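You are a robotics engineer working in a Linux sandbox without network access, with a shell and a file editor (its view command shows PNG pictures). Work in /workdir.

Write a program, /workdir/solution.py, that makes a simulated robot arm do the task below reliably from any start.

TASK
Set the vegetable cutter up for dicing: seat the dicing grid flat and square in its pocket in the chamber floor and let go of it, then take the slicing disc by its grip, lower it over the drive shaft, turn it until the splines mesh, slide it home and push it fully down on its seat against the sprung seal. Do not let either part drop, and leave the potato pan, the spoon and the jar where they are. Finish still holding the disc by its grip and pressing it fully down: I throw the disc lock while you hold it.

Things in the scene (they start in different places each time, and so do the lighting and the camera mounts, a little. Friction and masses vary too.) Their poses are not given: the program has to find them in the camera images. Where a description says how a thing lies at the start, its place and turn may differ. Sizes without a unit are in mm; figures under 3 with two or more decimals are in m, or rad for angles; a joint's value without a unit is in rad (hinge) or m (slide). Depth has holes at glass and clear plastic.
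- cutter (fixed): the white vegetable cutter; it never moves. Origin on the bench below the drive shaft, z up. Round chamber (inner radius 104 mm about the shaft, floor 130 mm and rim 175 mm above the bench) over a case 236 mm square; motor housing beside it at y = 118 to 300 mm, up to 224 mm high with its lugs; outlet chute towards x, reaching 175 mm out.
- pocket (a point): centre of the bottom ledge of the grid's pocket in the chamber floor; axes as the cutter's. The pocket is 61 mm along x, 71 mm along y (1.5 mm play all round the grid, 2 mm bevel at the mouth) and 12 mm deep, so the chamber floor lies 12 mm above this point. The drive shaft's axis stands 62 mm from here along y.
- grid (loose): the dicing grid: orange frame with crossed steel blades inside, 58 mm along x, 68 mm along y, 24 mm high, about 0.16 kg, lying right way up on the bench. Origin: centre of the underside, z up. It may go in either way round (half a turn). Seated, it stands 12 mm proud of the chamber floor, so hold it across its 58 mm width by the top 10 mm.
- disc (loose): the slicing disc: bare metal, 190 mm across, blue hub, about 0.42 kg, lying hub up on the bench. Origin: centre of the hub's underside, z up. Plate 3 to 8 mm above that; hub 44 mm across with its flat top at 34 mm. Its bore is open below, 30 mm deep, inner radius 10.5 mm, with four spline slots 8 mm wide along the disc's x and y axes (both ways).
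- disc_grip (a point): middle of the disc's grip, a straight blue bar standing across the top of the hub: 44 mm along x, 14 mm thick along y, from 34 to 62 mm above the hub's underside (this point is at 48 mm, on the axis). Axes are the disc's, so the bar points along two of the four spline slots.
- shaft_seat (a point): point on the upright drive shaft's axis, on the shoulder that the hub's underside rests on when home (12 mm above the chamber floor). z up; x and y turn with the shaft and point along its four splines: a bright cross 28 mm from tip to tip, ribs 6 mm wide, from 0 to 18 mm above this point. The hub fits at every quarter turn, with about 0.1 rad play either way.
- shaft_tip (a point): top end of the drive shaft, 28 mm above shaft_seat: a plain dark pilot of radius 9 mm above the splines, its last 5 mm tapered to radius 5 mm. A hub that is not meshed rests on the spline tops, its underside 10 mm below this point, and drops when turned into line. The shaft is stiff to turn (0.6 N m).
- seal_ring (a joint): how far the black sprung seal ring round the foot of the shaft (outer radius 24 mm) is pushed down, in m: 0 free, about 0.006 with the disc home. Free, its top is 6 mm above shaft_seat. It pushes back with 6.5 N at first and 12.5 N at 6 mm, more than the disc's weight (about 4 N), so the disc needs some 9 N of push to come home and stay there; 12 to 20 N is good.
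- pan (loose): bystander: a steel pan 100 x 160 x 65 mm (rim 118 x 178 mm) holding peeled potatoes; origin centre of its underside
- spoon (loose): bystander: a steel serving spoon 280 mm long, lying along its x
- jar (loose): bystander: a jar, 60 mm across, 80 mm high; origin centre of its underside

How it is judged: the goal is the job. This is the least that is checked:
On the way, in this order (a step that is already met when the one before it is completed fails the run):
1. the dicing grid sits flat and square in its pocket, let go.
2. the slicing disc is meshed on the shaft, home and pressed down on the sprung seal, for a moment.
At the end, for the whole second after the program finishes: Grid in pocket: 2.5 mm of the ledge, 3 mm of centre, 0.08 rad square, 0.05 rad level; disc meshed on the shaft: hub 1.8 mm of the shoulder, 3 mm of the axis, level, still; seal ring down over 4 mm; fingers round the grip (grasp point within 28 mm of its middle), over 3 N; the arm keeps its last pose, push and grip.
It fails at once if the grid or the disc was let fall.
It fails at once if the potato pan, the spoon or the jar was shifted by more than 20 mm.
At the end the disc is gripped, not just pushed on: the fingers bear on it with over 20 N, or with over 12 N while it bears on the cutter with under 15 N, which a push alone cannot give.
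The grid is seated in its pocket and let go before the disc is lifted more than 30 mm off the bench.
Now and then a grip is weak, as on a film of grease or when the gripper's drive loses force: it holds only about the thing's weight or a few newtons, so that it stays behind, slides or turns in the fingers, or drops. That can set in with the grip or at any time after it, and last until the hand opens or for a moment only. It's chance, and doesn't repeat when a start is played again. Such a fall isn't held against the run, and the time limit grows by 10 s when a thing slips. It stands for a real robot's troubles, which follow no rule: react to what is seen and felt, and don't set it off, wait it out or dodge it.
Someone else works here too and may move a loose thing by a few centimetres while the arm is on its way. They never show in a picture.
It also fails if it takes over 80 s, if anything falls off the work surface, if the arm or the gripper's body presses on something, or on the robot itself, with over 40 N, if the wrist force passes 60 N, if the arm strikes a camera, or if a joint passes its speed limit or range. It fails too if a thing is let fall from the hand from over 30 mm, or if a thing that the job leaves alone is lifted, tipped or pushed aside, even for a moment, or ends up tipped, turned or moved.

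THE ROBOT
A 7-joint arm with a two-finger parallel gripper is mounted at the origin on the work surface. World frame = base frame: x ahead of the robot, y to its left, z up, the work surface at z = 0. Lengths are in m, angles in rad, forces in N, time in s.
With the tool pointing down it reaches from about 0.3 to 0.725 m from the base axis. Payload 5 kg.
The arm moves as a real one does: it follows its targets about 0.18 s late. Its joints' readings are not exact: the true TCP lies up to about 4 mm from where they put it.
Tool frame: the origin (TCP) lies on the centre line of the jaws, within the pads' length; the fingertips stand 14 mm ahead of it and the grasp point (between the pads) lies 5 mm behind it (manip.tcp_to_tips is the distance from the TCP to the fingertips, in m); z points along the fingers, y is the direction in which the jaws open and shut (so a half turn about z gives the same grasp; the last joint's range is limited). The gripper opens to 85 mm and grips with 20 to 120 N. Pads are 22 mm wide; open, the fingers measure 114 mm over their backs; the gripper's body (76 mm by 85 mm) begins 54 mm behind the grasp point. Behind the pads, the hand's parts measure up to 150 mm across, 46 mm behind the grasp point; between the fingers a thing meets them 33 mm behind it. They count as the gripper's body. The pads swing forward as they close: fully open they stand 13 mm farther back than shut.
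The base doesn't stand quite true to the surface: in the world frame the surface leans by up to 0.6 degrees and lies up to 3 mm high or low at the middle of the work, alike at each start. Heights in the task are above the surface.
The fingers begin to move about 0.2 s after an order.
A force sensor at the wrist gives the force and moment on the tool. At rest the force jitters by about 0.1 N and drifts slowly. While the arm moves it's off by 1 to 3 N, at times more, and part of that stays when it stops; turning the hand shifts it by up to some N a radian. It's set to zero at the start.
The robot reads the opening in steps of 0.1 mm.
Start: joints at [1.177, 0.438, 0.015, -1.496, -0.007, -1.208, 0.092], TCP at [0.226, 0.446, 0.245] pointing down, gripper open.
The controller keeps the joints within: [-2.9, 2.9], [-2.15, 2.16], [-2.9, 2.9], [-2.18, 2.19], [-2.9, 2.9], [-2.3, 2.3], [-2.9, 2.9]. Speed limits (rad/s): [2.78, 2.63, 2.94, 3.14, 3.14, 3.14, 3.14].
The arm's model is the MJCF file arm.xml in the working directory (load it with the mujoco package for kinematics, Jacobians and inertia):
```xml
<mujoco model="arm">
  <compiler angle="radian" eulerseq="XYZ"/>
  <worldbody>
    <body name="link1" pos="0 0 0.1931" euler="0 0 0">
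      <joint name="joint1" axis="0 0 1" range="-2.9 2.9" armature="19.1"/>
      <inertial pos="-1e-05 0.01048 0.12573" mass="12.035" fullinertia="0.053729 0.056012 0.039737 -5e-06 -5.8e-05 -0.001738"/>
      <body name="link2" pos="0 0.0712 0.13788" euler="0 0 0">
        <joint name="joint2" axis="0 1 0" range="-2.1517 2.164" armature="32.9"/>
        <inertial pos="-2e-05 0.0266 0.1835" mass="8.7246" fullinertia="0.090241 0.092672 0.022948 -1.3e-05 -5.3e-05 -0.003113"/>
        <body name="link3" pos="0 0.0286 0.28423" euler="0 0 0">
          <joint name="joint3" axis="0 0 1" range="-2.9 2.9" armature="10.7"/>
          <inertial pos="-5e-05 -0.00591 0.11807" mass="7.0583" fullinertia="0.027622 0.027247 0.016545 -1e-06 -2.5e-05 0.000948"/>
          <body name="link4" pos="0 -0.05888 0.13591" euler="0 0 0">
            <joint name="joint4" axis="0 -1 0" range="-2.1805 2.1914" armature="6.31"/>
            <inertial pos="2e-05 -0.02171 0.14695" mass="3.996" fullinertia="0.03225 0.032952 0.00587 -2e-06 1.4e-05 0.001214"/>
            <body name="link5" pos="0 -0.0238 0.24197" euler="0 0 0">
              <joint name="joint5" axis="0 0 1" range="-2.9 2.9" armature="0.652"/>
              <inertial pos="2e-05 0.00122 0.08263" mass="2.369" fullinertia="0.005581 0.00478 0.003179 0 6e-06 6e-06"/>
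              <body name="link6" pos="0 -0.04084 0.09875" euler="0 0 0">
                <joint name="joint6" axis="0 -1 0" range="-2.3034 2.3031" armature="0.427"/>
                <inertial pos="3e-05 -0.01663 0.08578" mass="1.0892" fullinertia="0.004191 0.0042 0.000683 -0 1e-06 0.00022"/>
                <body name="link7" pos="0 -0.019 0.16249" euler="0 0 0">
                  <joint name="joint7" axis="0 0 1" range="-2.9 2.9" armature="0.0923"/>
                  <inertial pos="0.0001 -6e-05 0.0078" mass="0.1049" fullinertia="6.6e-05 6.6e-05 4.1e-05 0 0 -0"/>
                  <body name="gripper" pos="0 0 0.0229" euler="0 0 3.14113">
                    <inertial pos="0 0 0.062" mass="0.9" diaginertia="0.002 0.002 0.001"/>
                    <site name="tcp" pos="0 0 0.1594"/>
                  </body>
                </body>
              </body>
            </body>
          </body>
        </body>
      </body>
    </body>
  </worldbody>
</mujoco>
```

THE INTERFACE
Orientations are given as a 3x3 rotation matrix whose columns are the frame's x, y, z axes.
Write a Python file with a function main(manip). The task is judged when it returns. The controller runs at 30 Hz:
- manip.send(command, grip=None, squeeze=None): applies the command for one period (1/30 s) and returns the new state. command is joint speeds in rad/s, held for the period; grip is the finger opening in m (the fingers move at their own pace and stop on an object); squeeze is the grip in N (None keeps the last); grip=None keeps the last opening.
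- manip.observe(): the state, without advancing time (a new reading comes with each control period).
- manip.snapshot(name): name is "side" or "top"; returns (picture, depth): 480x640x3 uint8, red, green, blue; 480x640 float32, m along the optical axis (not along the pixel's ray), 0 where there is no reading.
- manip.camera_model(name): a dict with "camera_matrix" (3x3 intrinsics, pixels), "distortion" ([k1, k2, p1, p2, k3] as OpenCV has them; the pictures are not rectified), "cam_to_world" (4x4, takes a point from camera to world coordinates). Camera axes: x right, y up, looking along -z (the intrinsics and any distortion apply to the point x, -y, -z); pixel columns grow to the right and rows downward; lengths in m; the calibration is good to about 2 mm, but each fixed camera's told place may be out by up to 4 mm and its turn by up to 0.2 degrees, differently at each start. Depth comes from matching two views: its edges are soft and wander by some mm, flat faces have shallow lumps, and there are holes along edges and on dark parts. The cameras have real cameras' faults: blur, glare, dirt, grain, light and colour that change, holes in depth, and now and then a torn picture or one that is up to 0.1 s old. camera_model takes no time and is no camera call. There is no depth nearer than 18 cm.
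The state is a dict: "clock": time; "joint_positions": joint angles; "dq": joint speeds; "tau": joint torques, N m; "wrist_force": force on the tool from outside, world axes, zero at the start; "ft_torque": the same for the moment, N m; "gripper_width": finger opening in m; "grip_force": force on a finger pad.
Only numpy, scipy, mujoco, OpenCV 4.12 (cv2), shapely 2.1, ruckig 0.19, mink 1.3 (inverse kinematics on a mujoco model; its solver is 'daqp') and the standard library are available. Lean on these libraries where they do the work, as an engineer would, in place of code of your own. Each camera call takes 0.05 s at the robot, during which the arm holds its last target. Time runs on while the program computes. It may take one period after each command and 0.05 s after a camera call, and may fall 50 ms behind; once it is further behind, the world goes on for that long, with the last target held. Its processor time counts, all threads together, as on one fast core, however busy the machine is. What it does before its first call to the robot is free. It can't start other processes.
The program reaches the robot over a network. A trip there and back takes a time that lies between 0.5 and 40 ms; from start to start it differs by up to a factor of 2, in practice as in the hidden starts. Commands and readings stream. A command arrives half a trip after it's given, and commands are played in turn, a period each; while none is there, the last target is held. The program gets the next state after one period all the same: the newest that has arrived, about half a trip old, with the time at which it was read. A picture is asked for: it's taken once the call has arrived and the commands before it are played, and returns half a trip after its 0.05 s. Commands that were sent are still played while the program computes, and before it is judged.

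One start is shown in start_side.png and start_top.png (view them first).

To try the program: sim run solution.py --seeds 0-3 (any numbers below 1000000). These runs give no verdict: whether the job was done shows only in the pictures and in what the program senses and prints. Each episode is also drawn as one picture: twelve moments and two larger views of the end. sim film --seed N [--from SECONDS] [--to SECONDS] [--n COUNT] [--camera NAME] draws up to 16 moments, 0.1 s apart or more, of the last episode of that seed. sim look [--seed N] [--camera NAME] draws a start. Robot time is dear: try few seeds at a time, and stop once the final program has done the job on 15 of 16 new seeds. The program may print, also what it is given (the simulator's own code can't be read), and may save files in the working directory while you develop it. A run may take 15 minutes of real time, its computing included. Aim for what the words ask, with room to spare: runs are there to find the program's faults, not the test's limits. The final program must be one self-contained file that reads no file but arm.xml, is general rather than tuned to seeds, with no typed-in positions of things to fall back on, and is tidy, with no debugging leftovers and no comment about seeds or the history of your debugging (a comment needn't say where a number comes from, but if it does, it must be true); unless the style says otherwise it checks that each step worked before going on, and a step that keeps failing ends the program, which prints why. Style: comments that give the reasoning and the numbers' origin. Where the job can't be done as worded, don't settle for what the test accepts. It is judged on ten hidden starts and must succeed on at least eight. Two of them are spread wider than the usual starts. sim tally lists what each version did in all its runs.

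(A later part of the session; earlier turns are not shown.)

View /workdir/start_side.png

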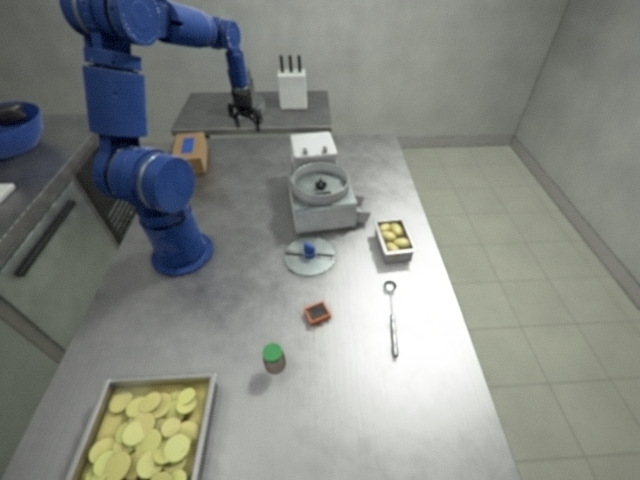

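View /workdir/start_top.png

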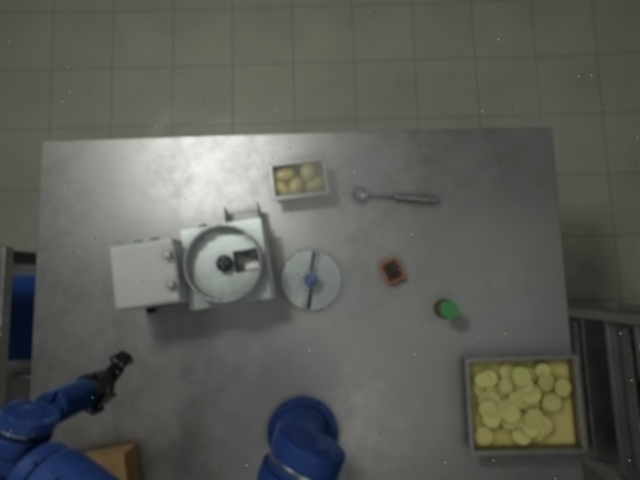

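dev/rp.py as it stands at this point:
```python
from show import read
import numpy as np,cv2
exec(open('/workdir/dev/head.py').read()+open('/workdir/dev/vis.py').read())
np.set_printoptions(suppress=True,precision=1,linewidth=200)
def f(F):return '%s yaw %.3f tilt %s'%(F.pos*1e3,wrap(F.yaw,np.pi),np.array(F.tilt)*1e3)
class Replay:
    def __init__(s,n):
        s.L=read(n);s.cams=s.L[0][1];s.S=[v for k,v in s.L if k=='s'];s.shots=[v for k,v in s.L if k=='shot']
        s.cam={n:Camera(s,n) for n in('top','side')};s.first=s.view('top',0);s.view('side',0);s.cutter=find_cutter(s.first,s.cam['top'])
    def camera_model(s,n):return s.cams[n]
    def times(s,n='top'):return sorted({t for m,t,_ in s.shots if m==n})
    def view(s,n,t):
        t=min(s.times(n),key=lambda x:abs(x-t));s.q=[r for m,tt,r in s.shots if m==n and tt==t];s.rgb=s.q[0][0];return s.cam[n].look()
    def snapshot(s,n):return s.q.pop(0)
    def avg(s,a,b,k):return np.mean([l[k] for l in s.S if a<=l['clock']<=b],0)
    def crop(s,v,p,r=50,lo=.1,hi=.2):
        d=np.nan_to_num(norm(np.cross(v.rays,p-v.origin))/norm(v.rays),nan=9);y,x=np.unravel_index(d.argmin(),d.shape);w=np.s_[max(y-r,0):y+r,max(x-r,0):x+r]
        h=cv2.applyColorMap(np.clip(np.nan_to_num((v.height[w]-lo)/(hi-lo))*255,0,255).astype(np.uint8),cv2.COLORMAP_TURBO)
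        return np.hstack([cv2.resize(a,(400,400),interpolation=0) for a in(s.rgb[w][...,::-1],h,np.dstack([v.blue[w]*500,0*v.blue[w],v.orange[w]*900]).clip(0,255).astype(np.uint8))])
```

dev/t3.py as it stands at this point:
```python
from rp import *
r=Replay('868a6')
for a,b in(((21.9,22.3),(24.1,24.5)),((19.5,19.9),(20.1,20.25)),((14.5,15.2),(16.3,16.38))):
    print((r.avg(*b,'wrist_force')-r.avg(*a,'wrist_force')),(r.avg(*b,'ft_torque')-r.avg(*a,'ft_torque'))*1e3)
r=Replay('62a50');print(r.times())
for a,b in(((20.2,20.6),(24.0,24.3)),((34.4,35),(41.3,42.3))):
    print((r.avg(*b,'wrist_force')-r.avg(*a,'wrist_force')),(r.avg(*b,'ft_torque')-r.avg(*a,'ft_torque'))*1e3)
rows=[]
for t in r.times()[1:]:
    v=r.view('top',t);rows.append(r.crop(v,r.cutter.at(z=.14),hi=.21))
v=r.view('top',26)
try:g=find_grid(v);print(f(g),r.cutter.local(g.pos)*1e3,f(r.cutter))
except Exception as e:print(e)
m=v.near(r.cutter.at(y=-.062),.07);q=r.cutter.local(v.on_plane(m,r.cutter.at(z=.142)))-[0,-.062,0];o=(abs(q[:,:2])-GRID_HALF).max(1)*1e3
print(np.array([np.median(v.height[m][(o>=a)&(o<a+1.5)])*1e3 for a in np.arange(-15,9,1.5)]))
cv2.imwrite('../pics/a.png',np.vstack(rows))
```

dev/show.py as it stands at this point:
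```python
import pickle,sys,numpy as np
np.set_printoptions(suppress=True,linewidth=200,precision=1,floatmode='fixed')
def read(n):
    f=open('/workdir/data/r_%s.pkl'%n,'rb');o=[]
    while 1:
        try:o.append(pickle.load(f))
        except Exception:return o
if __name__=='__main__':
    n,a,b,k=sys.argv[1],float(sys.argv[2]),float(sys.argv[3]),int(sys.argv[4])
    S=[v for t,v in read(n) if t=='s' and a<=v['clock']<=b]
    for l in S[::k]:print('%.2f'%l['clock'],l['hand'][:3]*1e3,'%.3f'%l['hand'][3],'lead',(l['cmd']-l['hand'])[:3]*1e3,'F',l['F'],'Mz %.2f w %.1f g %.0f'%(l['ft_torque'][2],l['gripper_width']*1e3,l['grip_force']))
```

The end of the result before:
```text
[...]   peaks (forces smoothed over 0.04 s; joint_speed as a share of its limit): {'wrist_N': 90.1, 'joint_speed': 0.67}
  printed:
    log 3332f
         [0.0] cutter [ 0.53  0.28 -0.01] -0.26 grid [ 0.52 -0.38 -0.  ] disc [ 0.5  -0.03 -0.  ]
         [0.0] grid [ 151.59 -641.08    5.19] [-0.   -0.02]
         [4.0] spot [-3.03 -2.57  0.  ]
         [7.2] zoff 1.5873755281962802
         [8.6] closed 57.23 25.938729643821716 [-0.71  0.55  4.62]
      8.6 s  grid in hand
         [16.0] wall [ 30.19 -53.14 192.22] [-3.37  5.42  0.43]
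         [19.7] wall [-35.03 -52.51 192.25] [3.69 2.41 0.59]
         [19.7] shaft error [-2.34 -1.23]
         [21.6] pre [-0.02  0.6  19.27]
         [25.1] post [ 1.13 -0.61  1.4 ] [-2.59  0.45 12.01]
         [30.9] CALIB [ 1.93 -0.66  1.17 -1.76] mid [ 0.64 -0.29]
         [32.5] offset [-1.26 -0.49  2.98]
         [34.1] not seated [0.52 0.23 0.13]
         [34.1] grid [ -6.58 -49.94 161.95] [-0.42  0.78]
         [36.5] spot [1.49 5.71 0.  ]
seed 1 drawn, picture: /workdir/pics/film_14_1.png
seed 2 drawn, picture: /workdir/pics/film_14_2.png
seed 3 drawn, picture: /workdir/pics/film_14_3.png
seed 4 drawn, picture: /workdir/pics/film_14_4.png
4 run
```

```bash
cd /workdir/dev; ls -la ../data; rm ../data/exp1.pkl; cat > t3.py <<'E'
from rp import *
rows=[]
for n,t in(('4b2fc',42),('39486',40),('3332f',34)):
    r=Replay(n);v=r.view('top',t);rows.append(r.crop(v,r.cutter.at(z=.14),hi=.19))
    p=r.cutter.at(y=POCKET_Y,z=.138);print(r.cutter.axes.T@(colour_spot(v,'orange',p)-p)*1e3)
cv2.imwrite('../pics/a.png',np.vstack(rows))
E
python t3.py; python show.py 4b2fc 27.6 34.6 6; echo; python show.py 4b2fc 47.6 50.6 3; echo; python show.py 39486 30.5 34.5 5
```

View /workdir/pics/a.png

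```text
total 392400
drwxr-xr-x 2 agent agent     4096 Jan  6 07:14 .
drwxr-xr-x 5 agent agent     4096 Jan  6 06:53 ..
-rw-r--r-- 1 agent agent 25807398 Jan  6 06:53 c0_916.pkl
-rw-r--r-- 1 agent agent 25807398 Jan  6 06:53 c1_914.pkl
-rw-r--r-- 1 agent agent 25807398 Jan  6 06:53 c2_911.pkl
-rw-r--r-- 1 agent agent 25807398 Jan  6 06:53 c3_913.pkl
-rw-r--r-- 1 agent agent 25807398 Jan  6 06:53 c4_3506.pkl
-rw-r--r-- 1 agent agent 25807398 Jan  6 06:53 c5_3509.pkl
-rw-r--r-- 1 agent agent   830702 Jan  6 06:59 exp1.pkl
-rw-r--r-- 1 agent agent 39640305 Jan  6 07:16 r_3332f.pkl
-rw-r--r-- 1 agent agent 67108864 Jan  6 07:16 r_39486.pkl
-rw-r--r-- 1 agent agent 67108864 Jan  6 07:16 r_4b2fc.pkl
-rw-r--r-- 1 agent agent 52687287 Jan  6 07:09 r_62a50.pkl
-rw-r--r-- 1 agent agent 19557531 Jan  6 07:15 r_868a6.pkl
[-0.2  4.2 -0.0]
[-6.7  7.9 -0.0]
[-2.1 13.7 -0.0]
27.62 [456.6 109.4 159.1] -1.506 lead [-0.4 -0.9 -0.5] F [-0.2 -0.4 -0.2] Mz -0.00 w 55.6 g 74
27.82 [456.5 109.4 158.9] -1.506 lead [-0.3 -0.8 -1.4] F [-0.1  0.2  0.1] Mz -0.01 w 55.6 g 74
28.02 [456.7 109.2 158.5] -1.505 lead [-0.6 -0.7 -2.2] F [ 0.2 -0.0  0.1] Mz -0.00 w 55.6 g 74
28.23 [456.6 109.0 156.8] -1.505 lead [-0.5 -0.4 -1.7] F [0.5 0.1 0.3] Mz -0.01 w 55.6 g 74
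28.43 [456.6 108.6 155.3] -1.506 lead [-0.5 -0.0 -1.4] F [0.3 0.2 0.2] Mz 0.00 w 55.6 g 74
28.62 [456.7 108.6 154.3] -1.506 lead [-0.6 -0.1 -1.5] F [ 0.3  0.2 -0.1] Mz -0.00 w 55.6 g 74
28.82 [456.8 108.6 153.2] -1.506 lead [-0.6  0.0 -1.4] F [-0.7  1.1  6.8] Mz -0.02 w 55.7 g 75
29.02 [457.0 108.7 152.8] -1.506 lead [-0.9  0.7 -0.7] F [-1.9  2.6 13.7] Mz -0.03 w 55.7 g 76
29.23 [457.0 108.7 152.7] -1.506 lead [-1.2  1.5  0.3] F [-1.9  2.7 14.1] Mz -0.05 w 55.7 g 76
29.43 [457.0 108.8 152.7] -1.506 lead [-1.4  2.2  1.2] F [-1.8  2.8 14.1] Mz -0.04 w 55.7 g 76
29.62 [457.0 108.7 152.7] -1.507 lead [-1.7  3.0  2.1] F [-1.3  2.7 14.0] Mz 0.00 w 55.7 g 76
29.82 [456.9 109.2 152.7] -1.508 lead [-1.9  3.3  2.8] F [ 0.4 -1.6 10.3] Mz 0.00 w 55.7 g 75
30.02 [456.6 110.0 152.7] -1.508 lead [-1.8  3.1  2.8] F [ 0.1 -0.2  0.1] Mz -0.02 w 55.6 g 74
30.23 [455.6 111.9 152.7] -1.507 lead [-0.7  1.2  1.6] F [ 6.4 -0.4  0.2] Mz -0.19 w 55.6 g 74
30.43 [455.5 112.1 152.8] -1.508 lead [0.2 0.8 0.5] F [ 7.5  0.1 -0.8] Mz -0.33 w 55.6 g 74
30.62 [455.6 112.1 152.8] -1.508 lead [ 0.8  0.8 -0.7] F [ 7.4  0.1 -0.9] Mz -0.34 w 55.6 g 74
30.82 [455.5 112.1 152.8] -1.507 lead [ 1.6  0.8 -1.9] F [ 7.3  0.1 -0.8] Mz -0.33 w 55.6 g 74
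31.02 [455.5 112.0 152.6] -1.507 lead [ 2.3  0.8 -2.9] F [ 8.9 -1.7  1.5] Mz -0.34 w 55.6 g 74
31.23 [455.7 112.0 151.4] -1.508 lead [ 3.1  0.5 -2.6] F [ 9.5 -4.2  2.5] Mz -0.46 w 55.6 g 74
31.43 [455.9 112.1 150.3] -1.508 lead [ 3.8 -0.0 -2.4] F [ 7.4 -5.3  2.7] Mz -0.43 w 55.6 g 74
31.62 [456.0 112.2 149.4] -1.506 lead [ 4.3 -0.7 -2.2] F [ 4.2 -7.4  2.3] Mz -0.33 w 55.6 g 74
31.82 [456.1 112.1 148.3] -1.505 lead [ 4.6 -1.4 -2.0] F [ 4.3 -8.8  2.8] Mz -0.40 w 55.6 g 74
32.02 [456.7 111.7 147.4] -1.503 lead [ 4.3 -1.4 -2.0] F [-0.3  0.6  0.1] Mz -0.01 w 55.6 g 74
32.23 [458.3 110.5 145.6] -1.506 lead [ 2.5 -0.1 -1.4] F [-7.9  0.9  1.2] Mz -0.15 w 55.6 g 75
32.42 [458.4 110.2 144.8] -1.506 lead [ 1.4  0.2 -1.6] F [-12.7   0.1   2.6] Mz -0.28 w 55.6 g 75
32.62 [458.5 110.3 144.8] -1.506 lead [-0.3  0.1 -2.3] F [-19.2  -0.5   3.7] Mz -0.40 w 55.6 g 75
32.83 [458.3 110.2 143.4] -1.506 lead [-1.6  0.1 -1.7] F [-11.4  -0.3   2.4] Mz -0.27 w 55.6 g 75
33.02 [458.2 110.2 142.3] -1.506 lead [-2.3  0.2 -1.4] F [-5.7 -0.1  1.4] Mz -0.13 w 55.6 g 75
33.23 [458.0 110.1 141.3] -1.506 lead [-2.6  0.2 -1.1] F [-6.9  3.3 26.4] Mz -0.05 w 55.6 g 78
33.42 [458.0 110.1 141.3] -1.506 lead [-3.4  0.6  0.1] F [-8.9  3.6 33.4] Mz -0.07 w 55.6 g 78
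33.62 [458.0 110.1 141.3] -1.507 lead [-2.3  0.5  1.8] F [-3.9  5.7 38.9] Mz 0.06 w 55.6 g 79
33.83 [458.0 110.1 141.3] -1.507 lead [0.0 0.0 4.0] F [-8.1  4.1 33.9] Mz 0.03 w 55.6 g 78
34.02 [458.0 110.1 141.7] -1.507 lead [0.1 0.1 3.6] F [ 0.0  0.0 -0.0] Mz -0.02 w 55.6 g 75
34.23 [458.1 110.1 143.2] -1.507 lead [-0.0  0.0  2.1] F [-0.6  0.3 -0.3] Mz -0.02 w 55.6 g 75
34.42 [458.1 110.1 145.1] -1.507 lead [-1.0 -0.1 -1.1] F [-4.1 -0.2 -0.7] Mz -0.11 w 55.6 g 75

47.62 [ 575.6 -270.0   51.4] -0.798 lead [-1.0 -0.3 -1.5] F [-0.0  0.1  0.1] Mz -0.01 w 26.0 g 0
47.73 [ 575.6 -270.0   50.9] -0.798 lead [-1.0 -0.3 -1.5] F [ 0.1 -0.1  0.5] Mz -0.03 w 26.0 g 0
47.83 [ 575.1 -269.8   50.1] -0.798 lead [-0.5 -0.5 -1.2] F [-0.1 -0.2  0.2] Mz -0.02 w 26.0 g 0
47.92 [ 575.0 -270.0   49.6] -0.798 lead [-0.4 -0.3 -1.2] F [-0.1  0.3  0.2] Mz -0.03 w 26.0 g 0
48.02 [ 575.1 -270.2   49.2] -0.798 lead [-0.5 -0.1 -1.3] F [ 0.2 -0.1  0.1] Mz -0.03 w 26.0 g 0
48.12 [ 575.3 -270.2   48.8] -0.798 lead [-0.7 -0.1 -1.4] F [ 0.2 -0.1  0.2] Mz -0.02 w 26.0 g 0
48.23 [ 575.4 -270.3   48.4] -0.798 lead [-0.8 -0.0 -1.5] F [0.2 0.0 0.1] Mz -0.03 w 26.0 g 0
48.33 [ 575.5 -270.3   48.0] -0.798 lead [-0.9  0.0 -1.6] F [0.1 0.1 0.2] Mz -0.03 w 26.0 g 0
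48.42 [ 575.4 -270.3   47.4] -0.798 lead [-0.8 -0.0 -1.5] F [0.1 0.2 0.3] Mz -0.02 w 26.0 g 0
48.52 [ 575.4 -270.3   47.2] -0.798 lead [0.0 0.0 1.3] F [ 0.0  1.5 15.7] Mz 0.01 w 26.0 g 8
48.62 [ 575.4 -270.3   47.2] -0.798 lead [0.0 0.0 1.8] F [-0.3  1.6 15.6] Mz 0.03 w 26.0 g 8
48.73 [ 575.4 -270.3   47.2] -0.798 lead [0.0 0.0 2.3] F [-0.1  1.6 15.4] Mz 0.02 w 26.0 g 8
48.83 [ 575.4 -270.2   47.2] -0.798 lead [-0.0 -0.0  2.8] F [-0.1  1.5 15.7] Mz 0.01 w 26.0 g 8
48.92 [ 575.4 -270.3   47.2] -0.798 lead [0.0 0.0 3.3] F [-0.2  1.5 15.4] Mz 0.02 w 26.0 g 8
49.02 [ 575.3 -270.3   47.2] -0.798 lead [0.0 0.0 3.8] F [ 0.1  1.6 15.5] Mz 0.01 w 26.0 g 8
49.12 [ 575.3 -270.3   47.2] -0.798 lead [0.0 0.0 4.4] F [-0.1  1.5 15.7] Mz 0.02 w 26.0 g 8
49.23 [ 575.3 -270.3   47.2] -0.798 lead [0.1 0.0 4.8] F [-0.2  1.5 15.6] Mz 0.01 w 26.0 g 8
49.33 [ 575.4 -270.2   47.2] -0.798 lead [-0.0 -0.0  5.3] F [-0.1  1.3 15.5] Mz 0.01 w 26.0 g 8
49.42 [ 575.3 -270.2   47.2] -0.798 lead [ 0.1 -0.0  5.8] F [ 3.0 -0.3 13.7] Mz -0.01 w 26.0 g 7
49.52 [ 575.3 -270.3   47.3] -0.798 lead [0.1 0.0 6.3] F [ 3.1 -0.5 13.5] Mz -0.01 w 26.0 g 7
49.62 [ 574.7 -270.0   47.2] -0.798 lead [ 0.7 -0.2  6.8] F [ 3.1 -1.1 13.3] Mz -0.04 w 26.0 g 7
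49.73 [ 574.4 -269.9   47.2] -0.798 lead [ 1.0 -0.4  7.3] F [ 3.4 -1.0 13.1] Mz -0.04 w 26.0 g 7
49.83 [ 574.2 -269.8   47.3] -0.798 lead [ 1.2 -0.5  7.8] F [ 3.2 -0.9 13.1] Mz -0.02 w 26.0 g 7
49.92 [ 573.8 -269.7   47.2] -0.798 lead [ 1.6 -0.6  8.3] F [ 3.2 -1.1 13.0] Mz -0.05 w 26.0 g 6
50.02 [ 573.5 -269.6   47.3] -0.798 lead [ 1.9 -0.7  1.1] F [ 3.2 -1.4 13.0] Mz -0.05 w 26.0 g 6
50.12 [ 573.5 -269.6   47.3] -0.798 lead [ 1.9 -0.7  1.1] F [ 2.9 -1.0 13.0] Mz -0.04 w 26.0 g 6
50.23 [ 573.5 -269.5   47.3] -0.798 lead [ 1.9 -0.7  1.1] F [ 3.0 -1.0 13.1] Mz -0.04 w 26.0 g 6
50.33 [ 573.7 -269.7   47.5] -0.798 lead [ 1.7 -0.6  0.9] F [ 2.3  7.8 48.0] Mz -0.32 w 17.9 g 42
50.42 [ 573.6 -269.7   47.5] -0.798 lead [ 1.7 -0.5  0.9] F [ 2.8  9.7 42.8] Mz -0.31 w 17.9 g 40
50.52 [ 573.6 -269.8   47.5] -0.798 lead [ 1.7 -0.5  0.9] F [ 2.9  9.7 42.9] Mz -0.31 w 17.9 g 40

30.51 [515.2 227.0 149.9] -1.542 lead [-0.3 -0.6 -0.8] F [-0.1 -0.1 -0.0] Mz -0.01 w 55.7 g 74
30.68 [515.2 226.8 149.6] -1.543 lead [-0.3 -0.4 -1.5] F [-0.5 -0.0  0.2] Mz -0.03 w 55.7 g 74
30.84 [515.3 226.8 149.2] -1.543 lead [-0.4 -0.4 -2.1] F [-1.0  0.0  0.7] Mz -0.03 w 55.7 g 74
31.01 [515.3 226.8 147.7] -1.543 lead [-0.4 -0.4 -1.4] F [-0.3  0.1  0.1] Mz -0.03 w 55.7 g 74
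31.18 [515.2 226.8 146.6] -1.543 lead [-0.3 -0.4 -1.4] F [-0.2  0.0  0.2] Mz 0.00 w 55.7 g 74
31.34 [515.3 226.8 145.9] -1.543 lead [-0.4 -0.4 -1.6] F [-0.0  0.0  0.1] Mz -0.02 w 55.7 g 74
31.51 [515.2 226.8 144.9] -1.543 lead [-0.3 -0.4 -1.6] F [-0.1  0.1  0.1] Mz -0.02 w 55.7 g 74
31.68 [515.2 226.9 143.9] -1.542 lead [-0.3 -0.5 -1.5] F [0.0 0.2 0.1] Mz -0.00 w 55.7 g 74
31.84 [515.2 226.5 142.9] -1.542 lead [-0.3 -0.1 -1.6] F [-0.7 -0.1  0.2] Mz -0.03 w 55.7 g 74
32.01 [515.3 226.5 141.9] -1.542 lead [-0.4 -0.1 -1.6] F [-1.2  0.0  0.3] Mz -0.04 w 55.7 g 74
32.17 [515.3 226.5 140.9] -1.542 lead [-0.4 -0.1 -1.5] F [-1.7 -0.1  0.5] Mz -0.05 w 55.7 g 74
32.34 [515.3 226.5 140.3] -1.542 lead [-0.5 -0.1 -1.3] F [-4.8  0.9 14.9] Mz -0.08 w 55.7 g 76
32.51 [515.3 226.5 140.4] -1.542 lead [-0.9 -0.0 -0.4] F [-6.0  0.5 15.5] Mz -0.08 w 55.7 g 76
32.67 [515.3 226.5 140.4] -1.542 lead [-0.7 -0.0  1.1] F [-5.8  0.4 15.5] Mz -0.08 w 55.7 g 76
32.84 [515.3 226.5 140.4] -1.542 lead [0.0 0.1 4.0] F [-5.8  0.5 15.4] Mz -0.07 w 55.7 g 76
33.01 [515.4 226.6 140.4] -1.542 lead [-0.0  0.0  4.0] F [-6.0  0.5 15.4] Mz -0.06 w 55.7 g 76
33.17 [515.3 226.6 140.4] -1.542 lead [0.1 0.0 4.0] F [-1.5  2.3 13.0] Mz -0.08 w 55.7 g 76
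33.34 [515.3 226.5 140.4] -1.542 lead [-1.0  0.0  0.0] F [-1.6  2.4 13.0] Mz -0.07 w 55.7 g 76
33.51 [515.3 226.5 140.4] -1.542 lead [-0.3  0.1  1.9] F [-1.7  2.3 13.0] Mz -0.07 w 55.7 g 76
33.67 [515.3 226.5 140.4] -1.542 lead [0.0 0.0 3.0] F [-1.6  2.3 12.9] Mz -0.08 w 55.7 g 76
33.84 [515.3 226.6 140.4] -1.542 lead [0.1 0.0 3.0] F [-1.4  2.4 13.0] Mz -0.07 w 55.7 g 76
34.01 [515.3 226.5 140.4] -1.542 lead [0.0 0.1 3.0] F [-1.6  2.2 12.8] Mz -0.09 w 55.7 g 76
34.17 [515.2 226.6 140.4] -1.542 lead [-0.6 -0.0  3.0] F [-1.7  2.3 13.0] Mz -0.08 w 55.7 g 76
34.34 [515.3 226.6 140.4] -1.542 lead [-1.4 -0.1  3.0] F [-1.5  2.4 13.0] Mz -0.07 w 55.7 g 76
```

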